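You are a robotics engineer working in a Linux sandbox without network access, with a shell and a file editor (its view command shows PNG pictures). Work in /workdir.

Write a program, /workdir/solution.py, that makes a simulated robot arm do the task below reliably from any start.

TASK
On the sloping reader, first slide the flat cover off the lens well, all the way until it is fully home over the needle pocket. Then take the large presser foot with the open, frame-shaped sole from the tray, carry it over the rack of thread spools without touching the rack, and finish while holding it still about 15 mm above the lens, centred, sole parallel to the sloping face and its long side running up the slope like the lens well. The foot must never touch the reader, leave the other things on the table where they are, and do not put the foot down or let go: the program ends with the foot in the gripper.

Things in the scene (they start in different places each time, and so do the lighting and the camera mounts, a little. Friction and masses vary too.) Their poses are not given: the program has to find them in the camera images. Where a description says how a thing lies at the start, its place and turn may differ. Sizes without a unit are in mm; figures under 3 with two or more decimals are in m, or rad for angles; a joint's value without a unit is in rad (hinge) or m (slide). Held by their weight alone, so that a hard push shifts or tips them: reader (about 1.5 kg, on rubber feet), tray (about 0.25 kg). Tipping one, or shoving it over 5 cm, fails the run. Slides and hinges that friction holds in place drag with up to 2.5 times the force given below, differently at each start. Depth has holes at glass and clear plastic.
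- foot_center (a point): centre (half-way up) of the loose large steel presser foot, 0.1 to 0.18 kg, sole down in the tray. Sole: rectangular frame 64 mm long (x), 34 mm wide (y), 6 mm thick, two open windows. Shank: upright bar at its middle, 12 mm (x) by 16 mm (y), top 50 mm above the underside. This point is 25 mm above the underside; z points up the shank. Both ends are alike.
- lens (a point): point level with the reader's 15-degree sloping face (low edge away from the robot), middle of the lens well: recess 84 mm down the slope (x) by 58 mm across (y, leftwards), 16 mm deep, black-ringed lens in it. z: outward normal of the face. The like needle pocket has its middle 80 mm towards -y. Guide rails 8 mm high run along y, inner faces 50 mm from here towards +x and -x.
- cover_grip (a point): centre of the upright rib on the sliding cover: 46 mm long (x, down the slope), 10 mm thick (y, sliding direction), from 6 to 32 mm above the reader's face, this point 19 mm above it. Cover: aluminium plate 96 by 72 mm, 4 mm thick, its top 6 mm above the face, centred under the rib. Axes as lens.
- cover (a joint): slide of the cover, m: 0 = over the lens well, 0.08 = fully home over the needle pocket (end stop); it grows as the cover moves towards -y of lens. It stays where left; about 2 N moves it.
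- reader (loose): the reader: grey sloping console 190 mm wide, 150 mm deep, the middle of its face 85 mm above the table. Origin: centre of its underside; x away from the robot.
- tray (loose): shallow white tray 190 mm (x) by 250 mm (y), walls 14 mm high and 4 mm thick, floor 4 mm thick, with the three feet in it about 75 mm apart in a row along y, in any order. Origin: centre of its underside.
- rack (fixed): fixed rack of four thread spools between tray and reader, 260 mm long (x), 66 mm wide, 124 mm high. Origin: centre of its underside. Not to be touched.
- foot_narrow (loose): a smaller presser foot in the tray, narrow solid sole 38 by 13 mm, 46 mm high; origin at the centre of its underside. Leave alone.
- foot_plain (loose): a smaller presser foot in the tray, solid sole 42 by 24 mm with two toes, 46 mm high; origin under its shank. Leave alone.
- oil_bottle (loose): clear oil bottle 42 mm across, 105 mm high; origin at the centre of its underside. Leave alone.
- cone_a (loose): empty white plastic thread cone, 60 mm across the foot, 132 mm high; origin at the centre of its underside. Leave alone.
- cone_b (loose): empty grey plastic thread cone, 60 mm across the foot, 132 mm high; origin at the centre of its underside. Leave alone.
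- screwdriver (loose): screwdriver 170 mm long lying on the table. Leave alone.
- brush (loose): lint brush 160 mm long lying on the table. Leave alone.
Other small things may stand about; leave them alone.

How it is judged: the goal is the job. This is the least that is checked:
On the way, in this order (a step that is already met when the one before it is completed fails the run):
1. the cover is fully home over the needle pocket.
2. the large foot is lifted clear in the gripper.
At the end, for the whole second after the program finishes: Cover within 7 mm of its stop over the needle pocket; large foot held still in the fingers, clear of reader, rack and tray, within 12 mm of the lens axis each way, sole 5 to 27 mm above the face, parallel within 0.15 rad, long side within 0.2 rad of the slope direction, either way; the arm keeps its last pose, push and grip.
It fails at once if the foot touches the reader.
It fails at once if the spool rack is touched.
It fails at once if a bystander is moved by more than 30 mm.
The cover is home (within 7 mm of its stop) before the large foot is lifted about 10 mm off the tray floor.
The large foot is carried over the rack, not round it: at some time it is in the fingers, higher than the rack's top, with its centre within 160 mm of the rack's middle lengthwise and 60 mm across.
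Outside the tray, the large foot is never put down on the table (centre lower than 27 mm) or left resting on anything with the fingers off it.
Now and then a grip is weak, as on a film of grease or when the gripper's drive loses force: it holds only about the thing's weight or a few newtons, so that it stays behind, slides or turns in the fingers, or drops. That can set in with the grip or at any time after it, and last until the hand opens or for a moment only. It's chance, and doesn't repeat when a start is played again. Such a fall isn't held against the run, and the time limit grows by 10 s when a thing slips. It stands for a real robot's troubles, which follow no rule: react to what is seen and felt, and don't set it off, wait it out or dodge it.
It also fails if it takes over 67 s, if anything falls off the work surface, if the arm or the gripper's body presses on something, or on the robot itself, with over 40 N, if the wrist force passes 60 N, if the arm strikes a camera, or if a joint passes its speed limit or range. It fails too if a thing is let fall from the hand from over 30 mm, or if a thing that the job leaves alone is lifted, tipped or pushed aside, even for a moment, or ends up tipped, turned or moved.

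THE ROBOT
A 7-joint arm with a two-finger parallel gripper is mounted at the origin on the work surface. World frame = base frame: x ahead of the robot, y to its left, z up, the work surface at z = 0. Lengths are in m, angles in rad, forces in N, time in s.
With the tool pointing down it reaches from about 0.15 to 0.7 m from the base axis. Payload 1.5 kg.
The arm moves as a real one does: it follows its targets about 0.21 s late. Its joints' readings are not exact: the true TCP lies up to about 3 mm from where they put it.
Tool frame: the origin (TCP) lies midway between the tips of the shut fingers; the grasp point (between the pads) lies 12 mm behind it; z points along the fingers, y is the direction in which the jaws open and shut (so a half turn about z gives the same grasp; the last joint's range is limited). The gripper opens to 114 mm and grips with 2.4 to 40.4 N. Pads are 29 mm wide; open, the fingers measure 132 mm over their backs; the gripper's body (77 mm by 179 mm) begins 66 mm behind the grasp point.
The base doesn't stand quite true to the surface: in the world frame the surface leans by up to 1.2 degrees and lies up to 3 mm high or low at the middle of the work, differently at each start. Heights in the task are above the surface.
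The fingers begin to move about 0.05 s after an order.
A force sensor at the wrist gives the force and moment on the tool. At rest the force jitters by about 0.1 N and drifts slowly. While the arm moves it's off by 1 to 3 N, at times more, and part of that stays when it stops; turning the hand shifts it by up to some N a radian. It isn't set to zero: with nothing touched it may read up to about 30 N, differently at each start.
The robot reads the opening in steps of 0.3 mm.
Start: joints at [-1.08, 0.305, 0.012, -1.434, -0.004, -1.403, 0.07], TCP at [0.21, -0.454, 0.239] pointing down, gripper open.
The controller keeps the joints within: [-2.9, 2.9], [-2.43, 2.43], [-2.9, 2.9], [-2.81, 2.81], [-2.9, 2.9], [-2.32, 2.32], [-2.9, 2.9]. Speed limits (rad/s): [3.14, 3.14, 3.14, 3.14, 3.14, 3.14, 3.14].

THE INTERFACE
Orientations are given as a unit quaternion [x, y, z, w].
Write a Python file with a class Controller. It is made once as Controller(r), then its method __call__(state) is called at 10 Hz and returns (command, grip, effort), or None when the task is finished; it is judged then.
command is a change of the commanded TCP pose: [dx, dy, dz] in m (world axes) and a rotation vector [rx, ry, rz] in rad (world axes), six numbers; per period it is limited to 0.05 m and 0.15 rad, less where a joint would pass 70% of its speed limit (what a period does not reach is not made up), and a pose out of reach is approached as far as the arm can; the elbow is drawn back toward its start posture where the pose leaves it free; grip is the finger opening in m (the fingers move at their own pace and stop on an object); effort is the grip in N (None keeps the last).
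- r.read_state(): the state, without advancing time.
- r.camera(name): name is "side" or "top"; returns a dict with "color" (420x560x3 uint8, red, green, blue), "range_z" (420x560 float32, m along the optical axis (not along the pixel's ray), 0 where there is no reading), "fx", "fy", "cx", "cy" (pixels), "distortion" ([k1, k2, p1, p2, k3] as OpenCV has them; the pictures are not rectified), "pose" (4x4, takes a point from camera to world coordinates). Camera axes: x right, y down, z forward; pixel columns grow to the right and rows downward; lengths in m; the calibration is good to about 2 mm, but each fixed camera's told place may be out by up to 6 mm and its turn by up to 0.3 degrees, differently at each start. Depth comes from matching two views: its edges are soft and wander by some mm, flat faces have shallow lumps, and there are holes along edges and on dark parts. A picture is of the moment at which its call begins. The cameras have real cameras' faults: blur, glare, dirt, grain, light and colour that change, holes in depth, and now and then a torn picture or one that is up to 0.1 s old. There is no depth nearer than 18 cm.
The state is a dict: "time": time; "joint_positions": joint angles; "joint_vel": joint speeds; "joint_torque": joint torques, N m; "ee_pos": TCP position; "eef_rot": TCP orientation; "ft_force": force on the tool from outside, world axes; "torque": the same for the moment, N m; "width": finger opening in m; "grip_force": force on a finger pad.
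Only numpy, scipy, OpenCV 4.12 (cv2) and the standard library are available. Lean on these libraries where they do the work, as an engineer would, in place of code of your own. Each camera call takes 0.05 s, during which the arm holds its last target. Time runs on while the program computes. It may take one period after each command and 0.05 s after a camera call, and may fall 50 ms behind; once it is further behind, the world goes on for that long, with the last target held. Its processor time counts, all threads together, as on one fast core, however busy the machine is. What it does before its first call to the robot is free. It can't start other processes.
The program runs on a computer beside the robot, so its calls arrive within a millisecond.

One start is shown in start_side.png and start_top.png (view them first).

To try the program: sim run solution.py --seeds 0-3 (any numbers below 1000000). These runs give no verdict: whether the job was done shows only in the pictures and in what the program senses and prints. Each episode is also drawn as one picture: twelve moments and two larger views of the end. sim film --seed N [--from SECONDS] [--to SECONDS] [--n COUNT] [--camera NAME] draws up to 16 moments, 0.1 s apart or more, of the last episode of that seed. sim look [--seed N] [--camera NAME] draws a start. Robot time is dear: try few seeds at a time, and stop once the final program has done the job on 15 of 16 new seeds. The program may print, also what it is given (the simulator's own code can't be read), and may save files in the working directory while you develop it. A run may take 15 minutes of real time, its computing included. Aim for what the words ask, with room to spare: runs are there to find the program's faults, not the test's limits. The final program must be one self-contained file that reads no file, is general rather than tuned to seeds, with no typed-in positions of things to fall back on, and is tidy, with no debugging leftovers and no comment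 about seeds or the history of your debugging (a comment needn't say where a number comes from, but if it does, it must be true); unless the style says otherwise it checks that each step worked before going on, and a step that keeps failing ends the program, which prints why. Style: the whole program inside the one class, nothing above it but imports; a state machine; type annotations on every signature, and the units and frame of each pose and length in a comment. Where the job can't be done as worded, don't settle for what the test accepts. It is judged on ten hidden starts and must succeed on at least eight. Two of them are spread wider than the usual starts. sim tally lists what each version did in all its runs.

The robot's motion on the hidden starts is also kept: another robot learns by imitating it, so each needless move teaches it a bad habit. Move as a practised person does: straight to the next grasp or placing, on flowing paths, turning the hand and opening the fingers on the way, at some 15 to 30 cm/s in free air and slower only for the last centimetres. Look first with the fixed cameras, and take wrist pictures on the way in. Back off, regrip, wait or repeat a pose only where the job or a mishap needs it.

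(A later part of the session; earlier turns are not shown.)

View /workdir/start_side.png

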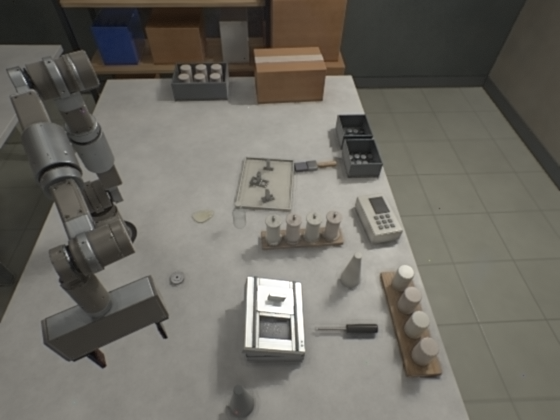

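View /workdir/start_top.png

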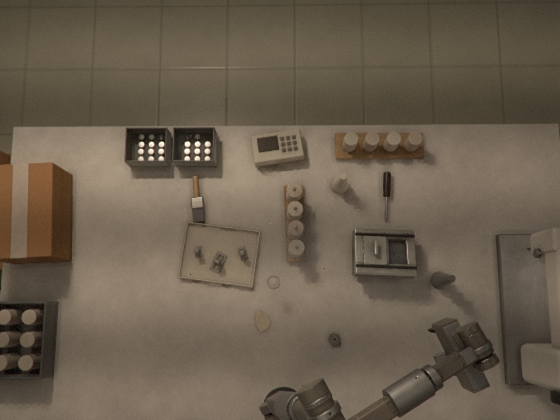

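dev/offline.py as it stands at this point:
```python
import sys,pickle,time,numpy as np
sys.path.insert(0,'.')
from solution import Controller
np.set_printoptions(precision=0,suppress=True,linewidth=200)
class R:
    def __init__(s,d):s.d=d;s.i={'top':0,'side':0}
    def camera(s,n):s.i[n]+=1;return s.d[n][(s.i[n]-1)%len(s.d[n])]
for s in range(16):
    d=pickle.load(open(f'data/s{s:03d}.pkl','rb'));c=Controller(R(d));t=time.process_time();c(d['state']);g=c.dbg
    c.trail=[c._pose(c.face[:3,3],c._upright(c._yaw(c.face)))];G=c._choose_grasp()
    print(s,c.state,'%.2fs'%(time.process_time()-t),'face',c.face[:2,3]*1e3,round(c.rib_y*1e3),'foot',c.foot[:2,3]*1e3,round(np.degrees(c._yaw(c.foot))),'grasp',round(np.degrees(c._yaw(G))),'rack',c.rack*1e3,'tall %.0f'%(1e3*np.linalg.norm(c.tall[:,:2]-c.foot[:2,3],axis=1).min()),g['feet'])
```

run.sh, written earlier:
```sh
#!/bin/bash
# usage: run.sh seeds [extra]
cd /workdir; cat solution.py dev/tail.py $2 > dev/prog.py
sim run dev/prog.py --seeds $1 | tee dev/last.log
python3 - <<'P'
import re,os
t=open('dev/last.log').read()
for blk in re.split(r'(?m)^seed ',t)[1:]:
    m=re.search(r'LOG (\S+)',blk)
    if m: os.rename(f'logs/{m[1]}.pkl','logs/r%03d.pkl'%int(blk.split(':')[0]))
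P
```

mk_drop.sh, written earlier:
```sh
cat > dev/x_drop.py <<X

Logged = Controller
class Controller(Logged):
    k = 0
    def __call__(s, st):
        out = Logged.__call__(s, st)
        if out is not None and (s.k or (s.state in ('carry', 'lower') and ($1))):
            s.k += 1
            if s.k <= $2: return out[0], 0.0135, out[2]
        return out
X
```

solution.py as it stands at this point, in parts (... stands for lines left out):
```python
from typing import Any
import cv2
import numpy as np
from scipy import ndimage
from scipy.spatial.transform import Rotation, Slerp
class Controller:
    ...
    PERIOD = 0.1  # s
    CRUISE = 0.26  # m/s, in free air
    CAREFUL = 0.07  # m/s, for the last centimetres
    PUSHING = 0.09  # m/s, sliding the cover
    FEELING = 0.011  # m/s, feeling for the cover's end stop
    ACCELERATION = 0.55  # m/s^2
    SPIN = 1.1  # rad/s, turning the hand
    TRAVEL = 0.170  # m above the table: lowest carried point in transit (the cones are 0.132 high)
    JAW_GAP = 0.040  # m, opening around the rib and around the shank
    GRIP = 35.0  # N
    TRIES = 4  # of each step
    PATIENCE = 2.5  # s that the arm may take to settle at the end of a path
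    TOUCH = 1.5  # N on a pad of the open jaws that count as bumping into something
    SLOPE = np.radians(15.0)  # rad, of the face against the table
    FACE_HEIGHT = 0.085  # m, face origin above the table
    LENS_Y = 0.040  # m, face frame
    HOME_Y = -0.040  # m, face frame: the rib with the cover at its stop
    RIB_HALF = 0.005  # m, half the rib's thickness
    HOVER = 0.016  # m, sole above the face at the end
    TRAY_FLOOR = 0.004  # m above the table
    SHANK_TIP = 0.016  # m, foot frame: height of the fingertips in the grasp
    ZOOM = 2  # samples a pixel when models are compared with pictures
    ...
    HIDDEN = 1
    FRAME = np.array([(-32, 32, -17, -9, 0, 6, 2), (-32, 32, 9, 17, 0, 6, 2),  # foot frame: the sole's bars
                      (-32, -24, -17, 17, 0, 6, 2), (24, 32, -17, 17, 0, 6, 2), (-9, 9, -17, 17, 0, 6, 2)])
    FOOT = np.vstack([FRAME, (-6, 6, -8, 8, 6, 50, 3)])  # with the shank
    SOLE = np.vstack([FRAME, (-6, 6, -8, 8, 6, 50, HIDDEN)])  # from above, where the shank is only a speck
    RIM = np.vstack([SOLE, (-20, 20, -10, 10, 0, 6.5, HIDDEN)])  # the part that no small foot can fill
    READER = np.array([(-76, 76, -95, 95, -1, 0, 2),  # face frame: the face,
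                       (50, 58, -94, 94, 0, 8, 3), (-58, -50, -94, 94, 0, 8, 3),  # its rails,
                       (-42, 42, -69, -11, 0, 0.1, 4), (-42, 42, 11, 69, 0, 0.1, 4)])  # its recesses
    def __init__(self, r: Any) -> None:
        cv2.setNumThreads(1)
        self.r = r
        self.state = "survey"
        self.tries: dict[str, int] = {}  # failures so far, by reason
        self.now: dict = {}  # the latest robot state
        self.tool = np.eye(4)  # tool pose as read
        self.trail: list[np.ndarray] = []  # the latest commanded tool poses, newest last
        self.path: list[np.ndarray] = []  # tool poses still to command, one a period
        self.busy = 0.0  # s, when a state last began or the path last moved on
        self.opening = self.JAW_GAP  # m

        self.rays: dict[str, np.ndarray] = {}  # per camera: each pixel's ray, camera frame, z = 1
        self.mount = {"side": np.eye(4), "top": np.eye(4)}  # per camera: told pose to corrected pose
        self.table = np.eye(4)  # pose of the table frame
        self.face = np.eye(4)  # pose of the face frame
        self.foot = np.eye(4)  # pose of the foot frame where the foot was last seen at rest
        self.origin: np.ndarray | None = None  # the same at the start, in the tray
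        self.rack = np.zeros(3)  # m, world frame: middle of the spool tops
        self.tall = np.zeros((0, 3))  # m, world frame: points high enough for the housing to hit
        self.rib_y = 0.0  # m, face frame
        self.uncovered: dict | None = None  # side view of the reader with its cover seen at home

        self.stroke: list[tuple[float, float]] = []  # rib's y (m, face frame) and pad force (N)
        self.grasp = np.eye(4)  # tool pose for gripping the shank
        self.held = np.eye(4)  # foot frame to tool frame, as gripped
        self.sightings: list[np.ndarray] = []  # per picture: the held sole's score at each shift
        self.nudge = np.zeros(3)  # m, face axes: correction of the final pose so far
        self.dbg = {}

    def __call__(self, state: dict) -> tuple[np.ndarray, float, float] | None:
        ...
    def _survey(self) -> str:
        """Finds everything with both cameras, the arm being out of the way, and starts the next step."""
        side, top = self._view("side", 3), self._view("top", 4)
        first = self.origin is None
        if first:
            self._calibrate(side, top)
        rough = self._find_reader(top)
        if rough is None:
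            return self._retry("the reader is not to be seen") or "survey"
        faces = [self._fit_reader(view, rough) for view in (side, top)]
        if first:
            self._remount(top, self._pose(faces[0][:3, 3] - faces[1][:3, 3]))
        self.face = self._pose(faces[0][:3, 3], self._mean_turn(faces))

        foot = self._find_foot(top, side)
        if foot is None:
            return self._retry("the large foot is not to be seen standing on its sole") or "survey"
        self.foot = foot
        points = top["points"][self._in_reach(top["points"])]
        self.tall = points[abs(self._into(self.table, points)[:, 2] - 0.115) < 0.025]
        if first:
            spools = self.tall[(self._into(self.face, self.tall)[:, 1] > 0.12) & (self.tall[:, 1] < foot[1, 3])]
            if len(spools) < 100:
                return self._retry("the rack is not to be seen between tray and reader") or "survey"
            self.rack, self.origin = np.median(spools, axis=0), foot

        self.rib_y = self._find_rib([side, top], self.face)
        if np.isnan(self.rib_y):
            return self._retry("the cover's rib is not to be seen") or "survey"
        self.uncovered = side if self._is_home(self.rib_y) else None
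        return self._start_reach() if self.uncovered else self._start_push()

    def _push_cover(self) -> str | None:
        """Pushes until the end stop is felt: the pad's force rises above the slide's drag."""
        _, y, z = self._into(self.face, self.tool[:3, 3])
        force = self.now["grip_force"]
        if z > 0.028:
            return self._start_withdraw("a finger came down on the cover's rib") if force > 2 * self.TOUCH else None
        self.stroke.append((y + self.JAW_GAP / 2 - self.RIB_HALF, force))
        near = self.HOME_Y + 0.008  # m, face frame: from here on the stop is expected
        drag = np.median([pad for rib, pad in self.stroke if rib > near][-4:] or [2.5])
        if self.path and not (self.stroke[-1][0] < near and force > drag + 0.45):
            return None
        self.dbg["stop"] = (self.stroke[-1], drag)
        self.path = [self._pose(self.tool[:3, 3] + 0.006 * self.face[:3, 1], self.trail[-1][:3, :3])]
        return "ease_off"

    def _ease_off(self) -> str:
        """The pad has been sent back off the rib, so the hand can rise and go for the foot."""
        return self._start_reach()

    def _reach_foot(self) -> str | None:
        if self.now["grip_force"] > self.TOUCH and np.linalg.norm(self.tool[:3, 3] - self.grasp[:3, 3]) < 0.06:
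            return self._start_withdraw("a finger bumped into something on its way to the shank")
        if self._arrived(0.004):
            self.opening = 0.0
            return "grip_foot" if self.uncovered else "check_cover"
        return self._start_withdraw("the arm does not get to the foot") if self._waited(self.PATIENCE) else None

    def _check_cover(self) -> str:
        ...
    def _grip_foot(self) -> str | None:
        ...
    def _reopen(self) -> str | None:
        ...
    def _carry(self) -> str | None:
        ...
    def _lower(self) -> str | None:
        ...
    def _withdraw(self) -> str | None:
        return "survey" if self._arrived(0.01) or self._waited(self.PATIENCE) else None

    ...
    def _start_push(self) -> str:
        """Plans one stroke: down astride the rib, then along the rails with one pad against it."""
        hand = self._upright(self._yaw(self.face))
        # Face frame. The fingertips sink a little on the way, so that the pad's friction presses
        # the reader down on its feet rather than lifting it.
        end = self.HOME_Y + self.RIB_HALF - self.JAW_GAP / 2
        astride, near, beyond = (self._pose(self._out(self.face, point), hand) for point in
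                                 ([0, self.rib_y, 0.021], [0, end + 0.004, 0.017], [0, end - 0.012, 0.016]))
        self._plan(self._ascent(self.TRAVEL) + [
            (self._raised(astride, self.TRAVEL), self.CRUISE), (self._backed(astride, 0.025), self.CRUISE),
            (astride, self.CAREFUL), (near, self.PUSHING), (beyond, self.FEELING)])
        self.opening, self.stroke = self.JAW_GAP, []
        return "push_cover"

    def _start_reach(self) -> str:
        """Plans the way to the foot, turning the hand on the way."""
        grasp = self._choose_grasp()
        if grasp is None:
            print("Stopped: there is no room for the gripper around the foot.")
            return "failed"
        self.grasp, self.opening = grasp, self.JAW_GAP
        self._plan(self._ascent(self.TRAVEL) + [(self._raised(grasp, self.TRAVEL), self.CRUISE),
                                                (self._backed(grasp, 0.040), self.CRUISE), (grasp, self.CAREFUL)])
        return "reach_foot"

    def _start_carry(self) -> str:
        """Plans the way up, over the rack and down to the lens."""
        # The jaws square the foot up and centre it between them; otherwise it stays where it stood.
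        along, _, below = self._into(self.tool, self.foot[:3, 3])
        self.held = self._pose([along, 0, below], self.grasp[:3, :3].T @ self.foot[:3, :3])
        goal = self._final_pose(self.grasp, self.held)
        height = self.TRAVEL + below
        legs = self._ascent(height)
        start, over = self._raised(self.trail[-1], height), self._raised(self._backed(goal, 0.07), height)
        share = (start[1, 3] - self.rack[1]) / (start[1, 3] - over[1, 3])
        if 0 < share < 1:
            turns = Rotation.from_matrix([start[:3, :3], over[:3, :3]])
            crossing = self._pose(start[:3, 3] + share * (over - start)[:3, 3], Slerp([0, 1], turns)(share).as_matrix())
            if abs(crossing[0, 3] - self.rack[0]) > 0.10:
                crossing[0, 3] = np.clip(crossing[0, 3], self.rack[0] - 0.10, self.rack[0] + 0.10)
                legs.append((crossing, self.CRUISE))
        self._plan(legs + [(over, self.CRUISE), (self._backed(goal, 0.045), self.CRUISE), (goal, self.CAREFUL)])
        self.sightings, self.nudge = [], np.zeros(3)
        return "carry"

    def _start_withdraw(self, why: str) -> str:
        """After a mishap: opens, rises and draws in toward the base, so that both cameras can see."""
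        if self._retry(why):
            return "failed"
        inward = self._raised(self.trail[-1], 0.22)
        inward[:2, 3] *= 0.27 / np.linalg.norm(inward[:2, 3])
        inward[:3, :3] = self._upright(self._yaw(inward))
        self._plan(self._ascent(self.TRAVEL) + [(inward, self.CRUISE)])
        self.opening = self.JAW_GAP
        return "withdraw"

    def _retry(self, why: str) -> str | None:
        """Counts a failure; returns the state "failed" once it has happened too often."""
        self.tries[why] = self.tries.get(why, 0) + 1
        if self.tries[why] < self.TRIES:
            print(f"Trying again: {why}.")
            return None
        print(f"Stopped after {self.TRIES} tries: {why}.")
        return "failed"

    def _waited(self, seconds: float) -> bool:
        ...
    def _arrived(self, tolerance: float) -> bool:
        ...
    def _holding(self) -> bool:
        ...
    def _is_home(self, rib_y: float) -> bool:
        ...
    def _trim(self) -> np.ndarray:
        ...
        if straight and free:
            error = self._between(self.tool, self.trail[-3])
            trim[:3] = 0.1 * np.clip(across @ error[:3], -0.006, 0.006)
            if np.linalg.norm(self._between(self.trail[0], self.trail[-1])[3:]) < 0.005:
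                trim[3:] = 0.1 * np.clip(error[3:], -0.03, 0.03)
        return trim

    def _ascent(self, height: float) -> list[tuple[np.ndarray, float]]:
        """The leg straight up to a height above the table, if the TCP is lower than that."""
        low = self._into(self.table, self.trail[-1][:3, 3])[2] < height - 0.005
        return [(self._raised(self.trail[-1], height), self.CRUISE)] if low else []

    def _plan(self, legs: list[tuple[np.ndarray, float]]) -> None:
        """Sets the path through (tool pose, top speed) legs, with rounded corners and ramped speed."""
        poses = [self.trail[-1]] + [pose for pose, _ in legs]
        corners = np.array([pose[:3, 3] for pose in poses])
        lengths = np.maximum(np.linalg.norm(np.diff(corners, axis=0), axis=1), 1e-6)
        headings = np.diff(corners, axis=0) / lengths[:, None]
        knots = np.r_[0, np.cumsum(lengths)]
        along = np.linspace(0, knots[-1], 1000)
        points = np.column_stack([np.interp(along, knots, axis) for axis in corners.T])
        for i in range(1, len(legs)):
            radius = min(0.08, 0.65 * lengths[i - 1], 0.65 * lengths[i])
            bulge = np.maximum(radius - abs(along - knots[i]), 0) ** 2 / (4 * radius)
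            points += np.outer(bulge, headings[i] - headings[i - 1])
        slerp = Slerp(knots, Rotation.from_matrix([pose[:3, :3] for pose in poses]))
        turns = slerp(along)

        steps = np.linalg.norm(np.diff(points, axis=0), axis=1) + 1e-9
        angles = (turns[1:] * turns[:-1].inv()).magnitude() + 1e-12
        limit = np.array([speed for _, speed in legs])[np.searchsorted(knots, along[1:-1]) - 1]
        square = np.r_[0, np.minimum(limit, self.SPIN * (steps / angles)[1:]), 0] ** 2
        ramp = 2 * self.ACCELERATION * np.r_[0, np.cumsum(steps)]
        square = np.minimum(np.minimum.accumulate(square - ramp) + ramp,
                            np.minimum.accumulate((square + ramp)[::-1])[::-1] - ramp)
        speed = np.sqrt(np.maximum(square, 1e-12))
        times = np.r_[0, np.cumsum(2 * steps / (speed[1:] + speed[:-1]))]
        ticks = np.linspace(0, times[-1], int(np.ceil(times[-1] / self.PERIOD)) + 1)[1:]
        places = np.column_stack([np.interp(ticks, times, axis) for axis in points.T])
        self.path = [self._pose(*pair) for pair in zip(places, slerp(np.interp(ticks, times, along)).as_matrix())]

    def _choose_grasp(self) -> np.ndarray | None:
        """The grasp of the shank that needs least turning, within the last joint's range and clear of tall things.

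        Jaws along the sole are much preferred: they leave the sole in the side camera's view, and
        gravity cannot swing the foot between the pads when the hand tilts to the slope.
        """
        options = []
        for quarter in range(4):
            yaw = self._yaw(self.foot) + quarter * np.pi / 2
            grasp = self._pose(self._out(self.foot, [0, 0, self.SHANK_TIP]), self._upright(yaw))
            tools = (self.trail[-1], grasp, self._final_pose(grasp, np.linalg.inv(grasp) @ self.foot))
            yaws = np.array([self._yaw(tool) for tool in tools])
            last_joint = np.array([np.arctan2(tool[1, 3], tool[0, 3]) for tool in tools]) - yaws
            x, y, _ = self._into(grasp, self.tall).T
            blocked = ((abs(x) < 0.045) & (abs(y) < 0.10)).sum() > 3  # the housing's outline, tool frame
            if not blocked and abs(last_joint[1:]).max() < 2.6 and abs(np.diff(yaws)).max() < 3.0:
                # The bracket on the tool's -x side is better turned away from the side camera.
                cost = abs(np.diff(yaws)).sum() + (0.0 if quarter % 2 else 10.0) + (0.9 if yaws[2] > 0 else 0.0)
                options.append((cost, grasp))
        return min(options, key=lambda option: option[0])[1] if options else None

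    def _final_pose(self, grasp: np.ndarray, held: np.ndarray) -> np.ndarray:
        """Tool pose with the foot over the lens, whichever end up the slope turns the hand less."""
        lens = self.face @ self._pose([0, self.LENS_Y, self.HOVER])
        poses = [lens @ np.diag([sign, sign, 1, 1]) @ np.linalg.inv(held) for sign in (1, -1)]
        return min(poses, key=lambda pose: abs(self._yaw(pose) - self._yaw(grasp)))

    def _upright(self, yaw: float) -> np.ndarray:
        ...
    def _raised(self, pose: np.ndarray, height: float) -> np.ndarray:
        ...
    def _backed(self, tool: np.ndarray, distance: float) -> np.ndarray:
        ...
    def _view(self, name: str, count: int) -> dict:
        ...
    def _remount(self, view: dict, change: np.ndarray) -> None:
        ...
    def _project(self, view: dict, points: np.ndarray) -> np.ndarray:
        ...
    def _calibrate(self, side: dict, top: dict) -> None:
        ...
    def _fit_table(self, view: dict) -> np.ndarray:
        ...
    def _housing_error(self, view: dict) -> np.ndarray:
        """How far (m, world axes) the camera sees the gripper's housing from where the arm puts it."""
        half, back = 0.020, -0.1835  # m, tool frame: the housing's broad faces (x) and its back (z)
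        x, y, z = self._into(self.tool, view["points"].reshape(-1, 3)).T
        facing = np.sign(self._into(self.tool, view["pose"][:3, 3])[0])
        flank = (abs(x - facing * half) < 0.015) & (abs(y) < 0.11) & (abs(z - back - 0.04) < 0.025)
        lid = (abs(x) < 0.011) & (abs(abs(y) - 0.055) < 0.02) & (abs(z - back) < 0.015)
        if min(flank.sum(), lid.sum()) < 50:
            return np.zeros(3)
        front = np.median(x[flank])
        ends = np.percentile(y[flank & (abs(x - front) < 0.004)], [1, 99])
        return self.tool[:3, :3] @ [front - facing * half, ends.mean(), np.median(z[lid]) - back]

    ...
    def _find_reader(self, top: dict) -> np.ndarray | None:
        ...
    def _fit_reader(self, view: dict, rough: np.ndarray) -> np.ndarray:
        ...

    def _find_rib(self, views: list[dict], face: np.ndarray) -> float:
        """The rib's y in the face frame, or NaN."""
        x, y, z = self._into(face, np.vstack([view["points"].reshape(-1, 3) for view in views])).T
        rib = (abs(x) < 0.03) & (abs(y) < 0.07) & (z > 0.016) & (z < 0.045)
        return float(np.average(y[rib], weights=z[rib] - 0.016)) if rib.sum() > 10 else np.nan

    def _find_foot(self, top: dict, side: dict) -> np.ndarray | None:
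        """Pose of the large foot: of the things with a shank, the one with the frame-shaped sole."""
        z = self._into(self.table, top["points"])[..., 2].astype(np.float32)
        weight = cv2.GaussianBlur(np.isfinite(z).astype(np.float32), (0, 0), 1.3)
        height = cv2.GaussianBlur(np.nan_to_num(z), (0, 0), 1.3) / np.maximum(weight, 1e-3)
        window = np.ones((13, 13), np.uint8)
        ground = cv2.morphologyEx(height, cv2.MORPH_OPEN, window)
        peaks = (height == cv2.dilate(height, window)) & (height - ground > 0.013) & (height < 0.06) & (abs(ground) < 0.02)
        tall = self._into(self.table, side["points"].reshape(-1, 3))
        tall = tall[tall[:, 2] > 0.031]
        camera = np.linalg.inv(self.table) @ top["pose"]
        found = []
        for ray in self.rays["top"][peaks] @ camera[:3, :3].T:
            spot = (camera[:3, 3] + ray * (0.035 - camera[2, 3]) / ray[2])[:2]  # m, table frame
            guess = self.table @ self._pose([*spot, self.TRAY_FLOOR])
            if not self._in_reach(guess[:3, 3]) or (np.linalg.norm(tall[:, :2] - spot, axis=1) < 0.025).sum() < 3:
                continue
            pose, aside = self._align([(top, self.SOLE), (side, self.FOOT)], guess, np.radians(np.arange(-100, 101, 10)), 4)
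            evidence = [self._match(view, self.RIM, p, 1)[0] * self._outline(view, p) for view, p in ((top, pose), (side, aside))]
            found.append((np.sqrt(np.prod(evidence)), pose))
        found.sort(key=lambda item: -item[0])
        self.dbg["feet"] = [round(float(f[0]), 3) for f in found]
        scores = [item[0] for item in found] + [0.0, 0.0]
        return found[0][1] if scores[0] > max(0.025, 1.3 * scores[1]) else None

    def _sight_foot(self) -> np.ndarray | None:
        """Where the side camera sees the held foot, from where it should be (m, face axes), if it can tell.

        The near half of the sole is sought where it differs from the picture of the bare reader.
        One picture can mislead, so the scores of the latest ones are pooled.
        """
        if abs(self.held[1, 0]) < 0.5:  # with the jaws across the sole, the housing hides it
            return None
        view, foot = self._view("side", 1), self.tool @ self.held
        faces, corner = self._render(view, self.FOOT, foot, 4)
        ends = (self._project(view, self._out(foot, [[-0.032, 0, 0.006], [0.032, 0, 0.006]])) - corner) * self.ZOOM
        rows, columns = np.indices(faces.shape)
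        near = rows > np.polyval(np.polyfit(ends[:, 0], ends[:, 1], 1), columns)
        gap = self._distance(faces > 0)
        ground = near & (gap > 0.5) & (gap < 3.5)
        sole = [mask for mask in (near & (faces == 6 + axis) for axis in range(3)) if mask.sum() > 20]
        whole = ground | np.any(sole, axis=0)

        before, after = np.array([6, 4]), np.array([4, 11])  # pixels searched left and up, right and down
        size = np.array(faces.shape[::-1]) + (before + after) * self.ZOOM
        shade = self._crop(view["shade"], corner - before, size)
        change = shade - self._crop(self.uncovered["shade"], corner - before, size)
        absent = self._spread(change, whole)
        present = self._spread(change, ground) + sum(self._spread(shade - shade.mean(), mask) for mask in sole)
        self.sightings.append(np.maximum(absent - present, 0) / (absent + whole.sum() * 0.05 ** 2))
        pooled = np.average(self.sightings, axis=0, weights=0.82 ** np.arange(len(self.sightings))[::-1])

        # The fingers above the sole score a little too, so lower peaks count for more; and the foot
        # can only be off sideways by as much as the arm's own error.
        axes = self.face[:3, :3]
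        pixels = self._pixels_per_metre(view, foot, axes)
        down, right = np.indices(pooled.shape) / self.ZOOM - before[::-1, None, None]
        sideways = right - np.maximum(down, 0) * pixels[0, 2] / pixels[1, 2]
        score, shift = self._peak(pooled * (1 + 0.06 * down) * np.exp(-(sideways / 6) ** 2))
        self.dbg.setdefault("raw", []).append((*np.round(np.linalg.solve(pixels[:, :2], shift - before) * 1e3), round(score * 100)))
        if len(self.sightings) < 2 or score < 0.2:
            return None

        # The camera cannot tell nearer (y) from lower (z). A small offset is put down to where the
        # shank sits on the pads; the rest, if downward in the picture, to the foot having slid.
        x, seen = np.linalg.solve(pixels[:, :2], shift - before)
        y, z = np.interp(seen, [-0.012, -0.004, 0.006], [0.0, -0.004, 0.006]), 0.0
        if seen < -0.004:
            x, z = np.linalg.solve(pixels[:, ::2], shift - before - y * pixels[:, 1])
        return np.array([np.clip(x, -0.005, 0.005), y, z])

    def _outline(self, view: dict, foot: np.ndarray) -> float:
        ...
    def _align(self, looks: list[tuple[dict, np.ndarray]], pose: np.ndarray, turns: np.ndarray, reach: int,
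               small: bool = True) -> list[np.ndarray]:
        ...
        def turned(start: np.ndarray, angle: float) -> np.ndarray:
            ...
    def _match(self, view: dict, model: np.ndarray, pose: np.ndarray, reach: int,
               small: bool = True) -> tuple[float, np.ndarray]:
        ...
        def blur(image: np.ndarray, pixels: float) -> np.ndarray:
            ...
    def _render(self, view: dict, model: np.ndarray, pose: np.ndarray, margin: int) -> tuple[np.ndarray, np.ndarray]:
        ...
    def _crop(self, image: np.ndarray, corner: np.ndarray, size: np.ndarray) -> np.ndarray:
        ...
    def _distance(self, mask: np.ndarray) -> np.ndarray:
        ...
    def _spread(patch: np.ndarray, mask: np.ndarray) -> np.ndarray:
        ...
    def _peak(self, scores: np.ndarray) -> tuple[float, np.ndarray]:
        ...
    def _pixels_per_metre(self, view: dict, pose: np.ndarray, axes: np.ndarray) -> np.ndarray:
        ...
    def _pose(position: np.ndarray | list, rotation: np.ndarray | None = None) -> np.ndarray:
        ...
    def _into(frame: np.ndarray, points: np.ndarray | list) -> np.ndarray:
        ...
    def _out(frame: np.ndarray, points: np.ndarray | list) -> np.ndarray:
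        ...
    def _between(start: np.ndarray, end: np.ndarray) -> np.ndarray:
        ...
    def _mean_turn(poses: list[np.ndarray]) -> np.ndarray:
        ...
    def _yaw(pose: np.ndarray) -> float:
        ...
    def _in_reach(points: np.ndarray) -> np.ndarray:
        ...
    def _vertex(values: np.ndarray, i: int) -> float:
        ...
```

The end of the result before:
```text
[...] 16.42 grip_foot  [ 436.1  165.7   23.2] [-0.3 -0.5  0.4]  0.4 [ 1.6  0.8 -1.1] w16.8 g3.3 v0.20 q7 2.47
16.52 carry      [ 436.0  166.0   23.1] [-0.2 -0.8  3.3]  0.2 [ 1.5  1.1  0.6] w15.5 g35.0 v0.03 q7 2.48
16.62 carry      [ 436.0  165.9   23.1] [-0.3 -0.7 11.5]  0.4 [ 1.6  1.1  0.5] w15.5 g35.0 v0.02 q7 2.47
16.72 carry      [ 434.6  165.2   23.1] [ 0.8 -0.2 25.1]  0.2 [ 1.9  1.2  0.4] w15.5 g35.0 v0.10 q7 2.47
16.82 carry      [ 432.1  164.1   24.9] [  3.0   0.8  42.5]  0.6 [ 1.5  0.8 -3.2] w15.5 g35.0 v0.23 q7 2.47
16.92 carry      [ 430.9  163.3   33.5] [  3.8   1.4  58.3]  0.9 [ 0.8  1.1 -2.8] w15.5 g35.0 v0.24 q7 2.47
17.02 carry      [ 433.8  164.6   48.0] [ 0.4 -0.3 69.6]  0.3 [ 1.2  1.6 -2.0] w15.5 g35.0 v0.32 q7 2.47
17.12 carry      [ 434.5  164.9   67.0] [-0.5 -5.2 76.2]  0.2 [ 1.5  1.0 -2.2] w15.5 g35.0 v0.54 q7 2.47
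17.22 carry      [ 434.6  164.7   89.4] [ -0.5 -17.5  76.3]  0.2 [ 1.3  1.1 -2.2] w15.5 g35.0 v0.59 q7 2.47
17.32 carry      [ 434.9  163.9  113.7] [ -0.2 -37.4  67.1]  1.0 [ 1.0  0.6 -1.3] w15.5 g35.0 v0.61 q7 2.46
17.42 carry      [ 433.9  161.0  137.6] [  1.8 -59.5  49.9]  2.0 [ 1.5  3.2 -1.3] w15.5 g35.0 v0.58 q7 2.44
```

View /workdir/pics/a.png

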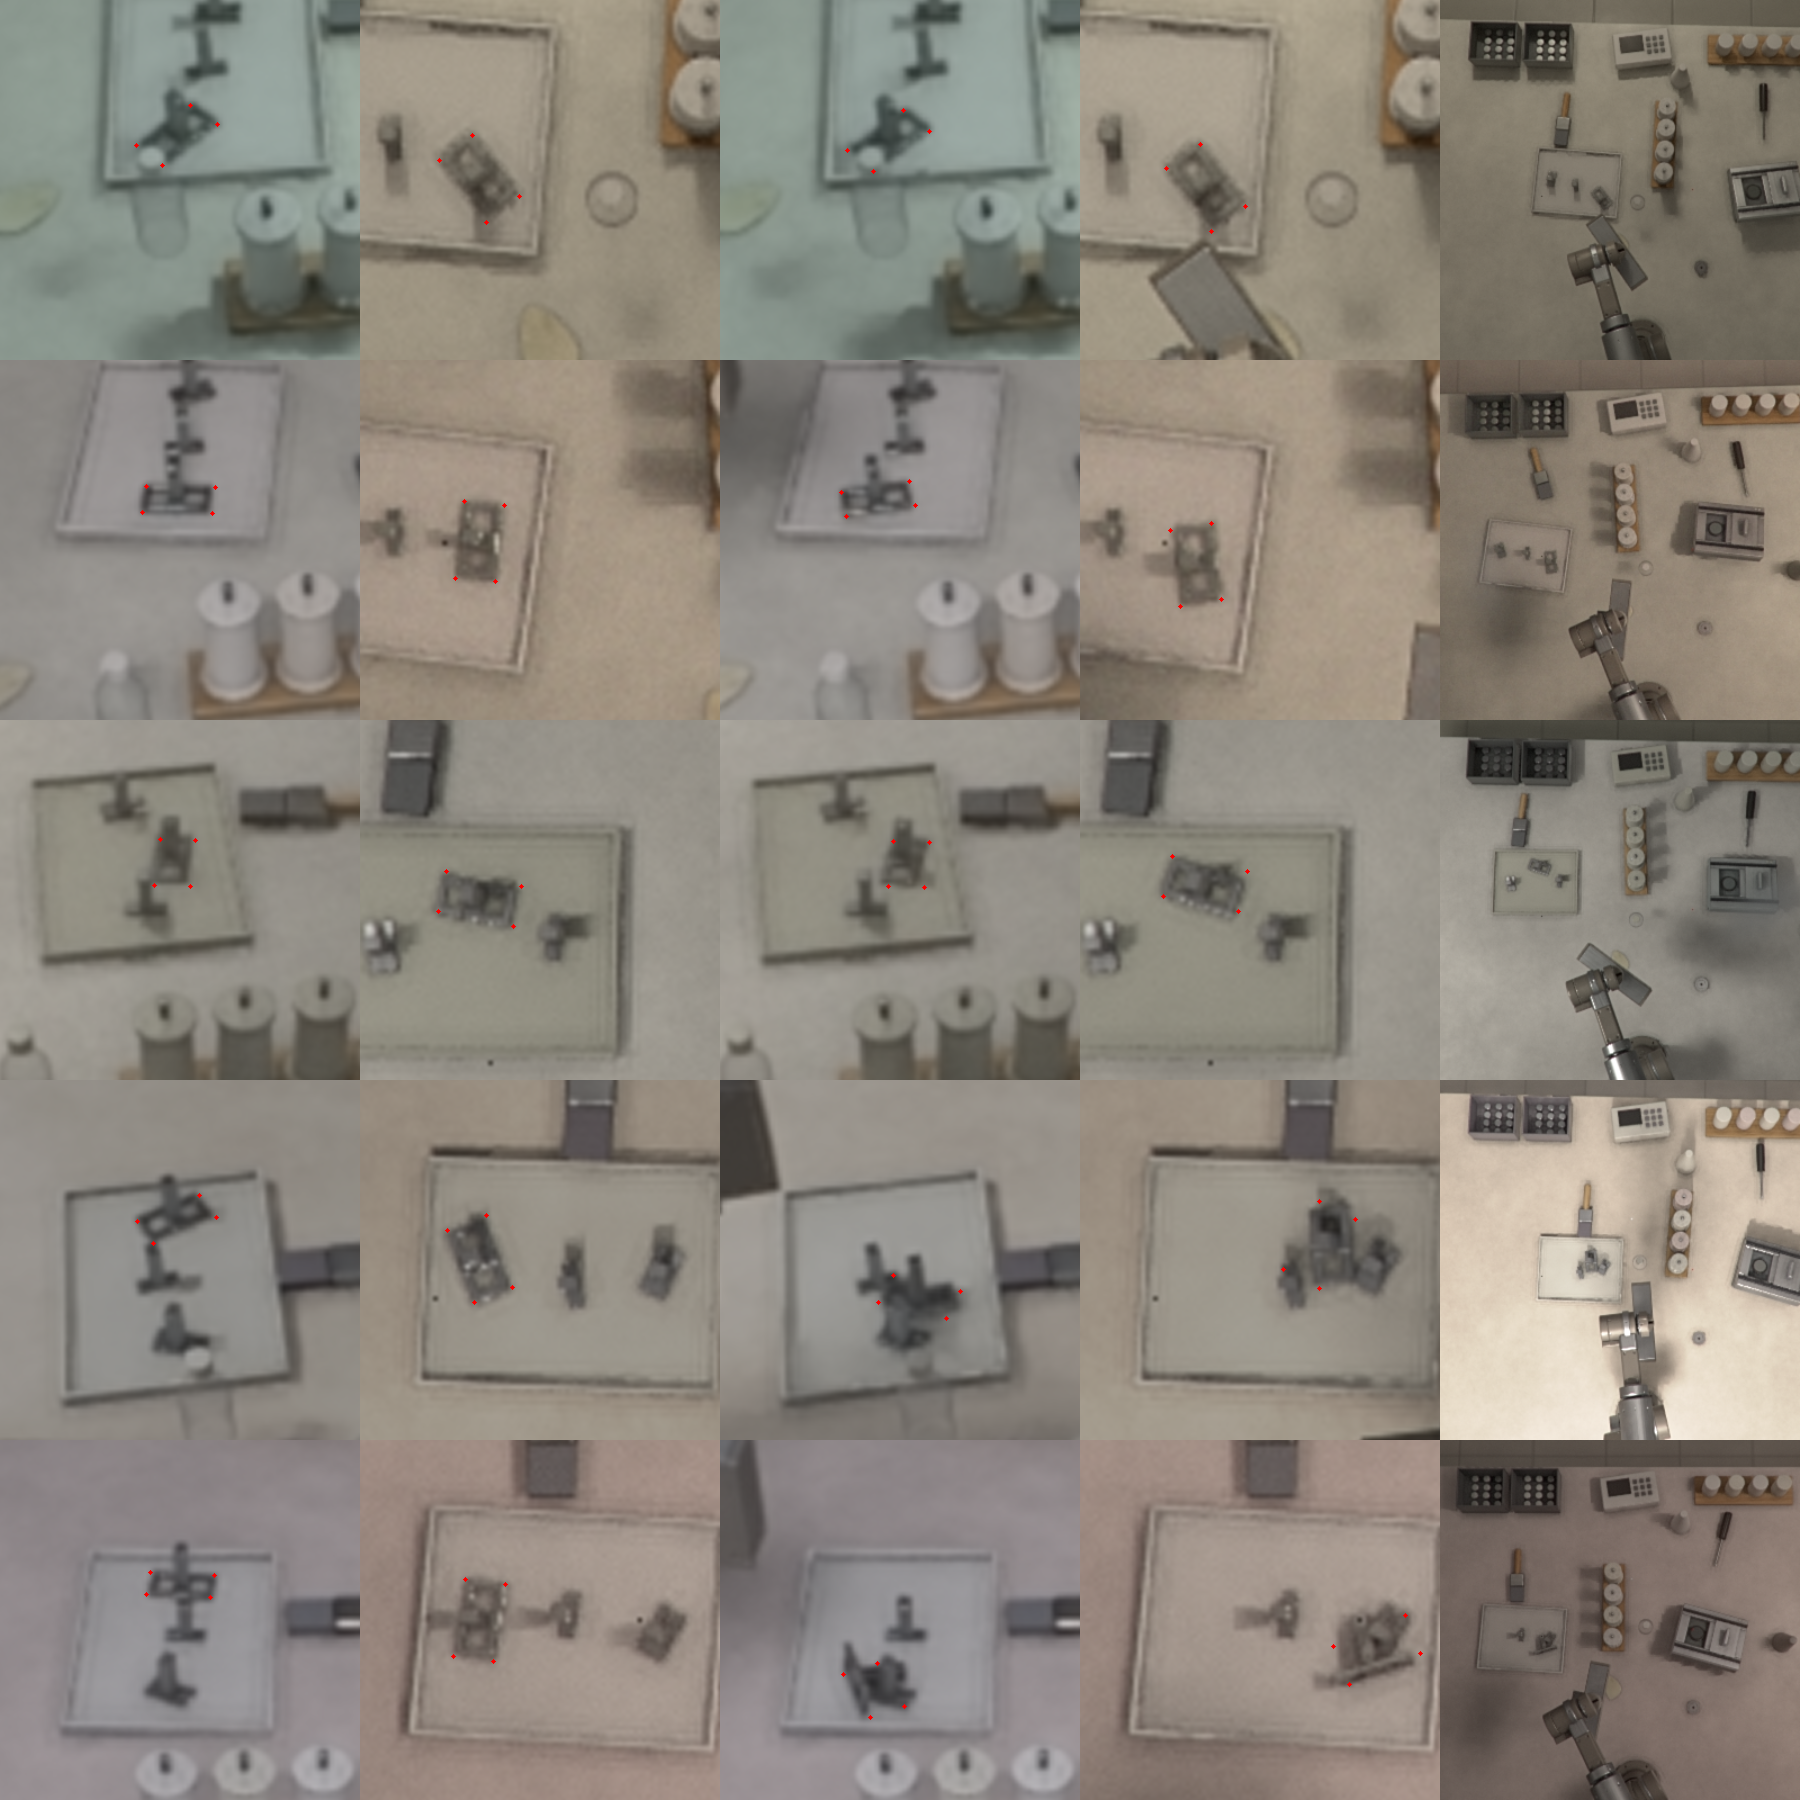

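```bash
cd /workdir; python3 - <<'E'
s=open('solution.py').read()
def cut(a,b,new):
    global s
    i=s.index(a);j=s.index(b,i);s=s[:i]+new+s[j:]
def rep(a,b):
    global s
    assert s.count(a)==1,(a,s.count(a));s=s.replace(a,b)
rep('''        self.rack = np.zeros(3)''','''        self.others: list[np.ndarray] = []  # m, world frame: where the other shanks stood at the start
        self.rack = np.zeros(3)''')
cut("        foot = self._find_foot(top, side)","        self.rib_y = self._find_rib([side, top]",'''        feet = self._find_feet(top, side)
        evidence = [score for score, _ in feet] + [0.0, 0.0]
        if evidence[0] < max(0.025, 1.3 * evidence[1]):
            return self._retry("the large foot is not to be seen standing on its sole") or "survey"
        self.foot = feet[0][1]
        if first:
            heights = self._into(self.table, top["points"])[..., 2]
            self.tall = top["points"][(abs(heights - 0.115) < 0.025) & self._in_reach(top["points"])]
            spools = self.tall[(self._into(self.face, self.tall)[:, 1] > 0.12) & (self.tall[:, 1] < self.foot[1, 3])]
            if len(spools) < 100:
                return self._retry("the rack is not to be seen between tray and reader") or "survey"
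            self.rack, self.origin = np.median(spools, axis=0), self.foot
            self.others = [pose[:3, 3] for _, pose in feet[1:]]
        elif np.linalg.norm(self.foot[:3, 3] - self.origin[:3, 3]) > 0.15:
            self.foot = self._raised(self.foot, 0.002)  # it may be off the tray's floor

''')
cut("        self.path = [self._pose(self.tool[:3, 3] + 0.006","    def _reach_foot",'''        return self._start_reach(self._pose(self.tool[:3, 3] + 0.006 * self.face[:3, 1], self.trail[-1][:3, :3]))

''')
rep("return self._start_reach() if self.uncovered","return self._start_reach(self.trail[-1]) if self.uncovered")
rep('''    def _start_reach(self) -> str:
        """Plans the way to the foot, turning the hand on the way."""''','''    def _start_reach(self, start: np.ndarray) -> str:
        """Plans the way from a tool pose to the foot, turning the hand on the way."""''')
cut("        self._plan(self._ascent(self.TRAVEL) + [(self._raised(grasp",'        return "reach_foot"','''        speed = self.CAREFUL if self.foot is self.origin else self.CAREFUL / 2  # a fallen foot may lie askew
        self._plan(start, self._ascent(start, self.TRAVEL) + [
            (self._raised(grasp, self.TRAVEL), self.CRUISE), (self._backed(grasp, 0.045), self.CRUISE), (grasp, speed)])
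''')
rep("        self._plan(self._ascent(self.TRAVEL) + [\n            (self._raised(astride","        self._plan(self.trail[-1], self._ascent(self.trail[-1], self.TRAVEL) + [\n            (self._raised(astride")
cut("        # The jaws square the foot up","        start, over =",'''        # The jaws square the foot up and centre it between them; otherwise it stays where it stood.
        # Their width tells which way round the shank is.
        along, _, below = self._into(self.tool, self.foot[:3, 3])
        turn = np.pi / 2 if self.now["width"] < 0.014 else 0.0
        self.held = self._pose([along, 0, below], Rotation.from_euler("ZX", [turn, np.pi]).as_matrix())
        goal = self._final_pose(self.grasp, self.held)
        height = self.TRAVEL + below
        legs = self._ascent(self.trail[-1], height)
''')
rep("        self._plan(legs + [(over, self.CRUISE), (self._backed(goal, 0.045), self.CRUISE), (goal, self.CAREFUL)])","        legs += [(over, self.CRUISE), (self._backed(goal, 0.045), self.CRUISE), (goal, self.CAREFUL)]\n        self._plan(self.trail[-1], legs)")
cut("    def _start_withdraw","    def _retry",'''    def _start_withdraw(self, why: str) -> str:
        """After a mishap: opens, rises and draws in toward the base, so that both cameras can see."""
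        self.giving_up = self._retry(why) is not None
        start = self.trail[-1]
        if start[2, 3] < self.tool[2, 3] + 0.005:  # on its way down: take the pressure off at once
            start = self._pose(self.tool[:3, 3] + [0, 0, 0.012], start[:3, :3])
        bearing = np.arctan2(start[1, 3], start[0, 3])
        inward = self._pose([0.25 * np.cos(bearing), 0.25 * np.sin(bearing), 0.23], self._upright(bearing))
        self._plan(start, self._ascent(start, self.TRAVEL) + [(inward, self.CRUISE)])
        self.opening = self.JAW_GAP
        return "withdraw"

''')
rep('''        return "survey" if self._arrived(0.01) or self._waited(self.PATIENCE) else None''','''        if not self._arrived(0.01) and not self._waited(self.PATIENCE):
            return None
        return "failed" if self.giving_up else "survey"''')
rep('''        self.now: dict''','''        self.giving_up = False  # whether to stop once the hand has withdrawn
        self.now: dict''')
cut("    def _ascent","        corners = np",'''    def _ascent(self, start: np.ndarray, height: float) -> list[tuple[np.ndarray, float]]:
        """The leg straight up from a tool pose to a height above the table, if it is lower than that."""
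        low = self._into(self.table, start[:3, 3])[2] < height - 0.005
        return [(self._raised(start, height), self.CRUISE)] if low else []

    def _plan(self, start: np.ndarray, legs: list[tuple[np.ndarray, float]]) -> None:
        """Sets the path through (tool pose, top speed) legs, with rounded corners and ramped speed."""
        poses = [start] + [pose for pose, _ in legs]
''')
rep("            last_joint = np.array([np.arctan2(tool[1, 3], tool[0, 3]) for tool in tools]) - yaws\n","")
rep("if not blocked and abs(last_joint[1:]).max() < 2.6 and","if not blocked and self._wrist_allows(grasp) and")
rep("        return min(poses, key=lambda pose: abs(self._yaw(pose) - self._yaw(grasp)))\n",'''        return min(filter(self._wrist_allows, poses), key=lambda pose: abs(self._yaw(pose) - self._yaw(grasp)))

    def _wrist_allows(self, tool: np.ndarray) -> bool:
        """Whether the last joint, about the TCP's bearing less the tool's yaw, keeps well within its range."""
        return abs(np.arctan2(tool[1, 3], tool[0, 3]) - self._yaw(tool)) < 2.6
''')
cut("    def _find_foot(","        z = self._into",'''    def _find_feet(self, top: dict, side: dict) -> list[tuple[float, np.ndarray]]:
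        """Things with an upright shank as (evidence of the frame-shaped sole, foot pose), likeliest first."""
''')
cut("            found.append((np.sqrt","    def _sight_foot",'''            if all(np.linalg.norm(pose[:3, 3] - other) > 0.015 for other in self.others):
                found.append((float(np.sqrt(np.prod(evidence))), pose))
        self.dbg["feet"] = sorted([round(float(f[0]), 3) for f in found])[::-1]
        return sorted(found, key=lambda item: -item[0])

''')
open('solution.py','w').write(s)
E
OMP_NUM_THREADS=1 python3 dev/offline.py | cut -c1-130 | head -3; bash dev/mk_drop.sh True 7; dev/run.sh 7 dev/x_drop.py;  dev/run.sh 20-27
```

```text
0 push_cover 1.07s face [ 450. -193.] 25 foot [410. 457.] -23 grasp 67 rack [535.  84. 107.] tall 362 [0.065, 0.013, 0.008]
1 push_cover 1.32s face [ 430. -387.] 27 foot [427. 137.] -11 grasp -101 rack [556. -63. 104.] tall 104 [0.118, 0.028, 0.009]
2 push_cover 1.29s face [ 409. -243.] 26 foot [428. 407.] -10 grasp -100 rack [552.  89. 106.] tall 303 [0.078, 0.008, 0.004]
seed 7: ran (23.27 s, 1.72 s of it while the program computed)
  peaks (forces smoothed over 0.04 s; joint_speed as a share of its limit): {'wrist_N': 9.89, 'joint_speed': 0.38}
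  printed:
    Trying again: the foot slipped out of the fingers.
    [0.073] stop -43.5 3.2/2.5 refit [ 0.  -0.2] rib -41.7 nudge [ 4.8 -0.  50.2] w 11.8 g 35.0
    final [ 0.2 -0.  15.6] yaw -82 -3,-3(68) -1,-1(41) 0,5(34) 0,5(23) 0,5(16) -5,-4(17) -2,-1(20) -1,-1(25) -1,-1(30) -23,-28(33) -23,-28(40) -23,-28(37) -22,-28(30) -1,1(25) -1,1(22) -1,6(22) -1,6(23)
    LOG 24351_23658076 done 21.8
seed 7 drawn, picture: /workdir/pics/film_42_7.png
1 run
seed 20: ran (15.85 s, 0.55 s of it while the program computed)
  peaks (forces smoothed over 0.04 s; joint_speed as a share of its limit): {'wrist_N': 7.12, 'joint_speed': 0.44}
  printed:
    [0.067, 0.019, 0.006] stop -42.4 2.3/1.9 refit [ 0.1 -0.7] rib -41.6 nudge [0.3 2.  0. ] w 11.8 g 35.0
    final [-0.3 -0.  14.4] yaw -92 0,-6(47) 0,0(46) -1,-1(45) 0,-1(38) 0,-2(37) 0,-2(37) 0,-2(38) 0,-2(38) 0,-2(38) 0,-2(38) 0,-2(38) 0,-1(37) 0,-1(37) 0,-1(38) 0,-1(37) 0,-1(37) 0,-1(38)
    LOG 26482_952840591 done 14.4
seed 21: ran (16.13 s, 0.53 s of it while the program computed)
  peaks (forces smoothed over 0.04 s; joint_speed as a share of its limit): {'wrist_N': 6.2, 'joint_speed': 0.41}
  printed:
    [0.136, 0.029, 0.012] stop -39.2 2.3/1.3 refit [0.1 0.1] rib -39.8 nudge [ 3.3  0.  50. ] w 11.8 g 35.0
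    final [ 0.   0.  14.1] yaw -88 -4,0(43) -2,-1(52) -1,0(47) -1,-1(46) -1,-1(33) -5,0(35) -23,-39(37) -22,-39(54) -22,-39(59) -24,-38(51) -23,-38(41) -23,-38(33) -3,0(31) -3,0(33) -4,1(35) -4,1(36) -4,1(37) -4,1(38) -4,1(38) -4,1(39) -4,1(39)
    LOG 26485_80114243 done 14.7
seed 22: ran (16.61 s, 0.61 s of it while the program computed)
  peaks (forces smoothed over 0.04 s; joint_speed as a share of its limit): {'wrist_N': 7.19, 'joint_speed': 0.35}
  printed:
    [0.095, 0.04, 0.006] stop -42.6 2.6/2.1 refit [0.  0.1] rib -39.3 nudge [ 2.9 -1.5  0. ] w 11.8 g 35.0
    final [ 0.1  0.1 14.4] yaw -88 -3,-2(28) -1,2(21) 0,2(21) 0,2(33) -3,1(30) -3,1(36) -3,1(36) -3,1(35) -3,1(34) -3,1(33) -3,1(32) -3,2(31) -2,2(31) -2,2(31) -3,2(30) -2,3(30) -2,3(30) -2,3(31) -2,3(31) -2,3(31) -2,3(31)
    LOG 26484_415448071 done 15.2
seed 23: ran (14.38 s, 0.63 s of it while the program computed)
  peaks (forces smoothed over 0.04 s; joint_speed as a share of its limit): {'wrist_N': 9.16, 'joint_speed': 0.45}
  printed:
    [0.106, 0.021, 0.009] stop -40.4 3.0/2.6 refit [-0.  -0.3] rib -40.2 nudge [ 3.3 -4.5  0. ] w 11.8 g 35.0
    final [-0.6  0.1 14.4] yaw -104 -3,3(47) -3,3(48) -4,3(39) -4,5(28) -3,5(23) -3,5(19) -2,5(20) -3,5(20) -3,4(20) -3,4(20)
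    LOG 26488_184941028 done 12.9
seed 24: ran (16.07 s, 0.68 s of it while the program computed)
  peaks (forces smoothed over 0.04 s; joint_speed as a share of its limit): {'wrist_N': 7.89, 'joint_speed': 0.37}
  printed:
    [0.078, 0.02, 0.003] stop -41.1 2.8/2.2 refit [ 0.1 -0.2] rib -40.8 nudge [-1.5 -1.5  0. ] w 11.8 g 35.0
    final [-0.9  0.3 14.2] yaw -92 3,5(30) 2,9(22) 2,10(17) -2,10(15) -2,9(17) -1,8(20) -1,7(21) -1,7(21) 0,8(22) 0,7(23) 0,8(23) 0,8(24) 0,8(24) 0,8(24) 0,8(25) 0,8(25) 0,8(25) 0,7(26) 0,7(26) 0,7(26) 0,7(26)
    LOG 31172_96279633 done 14.6
seed 25: ran (17.67 s, 0.62 s of it while the program computed)
  peaks (forces smoothed over 0.04 s; joint_speed as a share of its limit): {'wrist_N': 7.48, 'joint_speed': 0.35}
  printed:
    [0.115, 0.034, 0.031] stop -40.3 2.9/1.6 refit [ 0.1 -0.4] rib -40.2 nudge [0.3 1.3 0. ] w 11.8 g 35.0
    final [-0.3  0.1 14.7] yaw -97 0,-1(44) 0,-1(38) -1,-1(31) -1,-2(32) 0,-1(33) 0,-1(32) 0,-1(30) 0,0(26) 0,0(24) -1,0(21) 5,6(20) 5,6(20) 5,7(20) 5,7(20) 5,7(20) 5,7(20) 5,7(20) 5,7(20) 5,7(21) 5,7(21)
    LOG 32438_471971464 done 16.2
seed 26: ran (17.28 s, 0.53 s of it while the program computed)
  peaks (forces smoothed over 0.04 s; joint_speed as a share of its limit): {'wrist_N': 6.47, 'joint_speed': 0.42}
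  printed:
    [0.184, 0.024, 0.012] stop -41.9 2.3/1.2 refit [0.2 0.4] rib -41.0 nudge [1.5 3.8 0. ] w 11.8 g 35.0
    final [-0.6  0.3 15.2] yaw -86 0,-1(47) -2,-2(44) -2,-3(51) -2,-3(52) -2,-4(46) -1,-4(40) -2,-3(35) -2,-3(33) -3,-1(31) -2,-1(29) -3,0(28) -3,0(28) -3,0(27) -3,0(26) -3,0(25) -3,1(24) -3,1(24) -3,1(24) -3,1(24) -3,1(24) -3,0(25) -3,0(26)
    LOG 879_798967965 done 15.8
seed 27: ran (15.85 s, 0.65 s of it while the program computed)
  peaks (forces smoothed over 0.04 s; joint_speed as a share of its limit): {'wrist_N': 7.32, 'joint_speed': 0.33}
  printed:
    [0.085, 0.038, 0.012] stop -40.9 2.7/2.0 refit [-0.  -0.7] rib -39.3 nudge [0.1 2.4 7.1] w 11.8 g 35.0
    final [-0.5 -0.  14.1] yaw -102 -1,-6(58) -2,-6(72) -2,-7(73) -2,-7(66) -2,-7(63) -1,-7(61) -1,-7(54) -1,-6(50) -1,-6(46) -1,-5(43) -1,-5(40) -1,-5(38) -1,-5(37) -1,-5(36) -1,-5(36)
    LOG 934_890962185 done 14.4
seed 20 drawn, picture: /workdir/pics/film_50_20.png
seed 21 drawn, picture: /workdir/pics/film_50_21.png
seed 22 drawn, picture: /workdir/pics/film_50_22.png
seed 23 drawn, picture: /workdir/pics/film_50_23.png
seed 24 drawn, picture: /workdir/pics/film_50_24.png
seed 25 drawn, picture: /workdir/pics/film_50_25.png
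seed 26 drawn, picture: /workdir/pics/film_50_26.png
seed 27 drawn, picture: /workdir/pics/film_50_27.png
8 run
```

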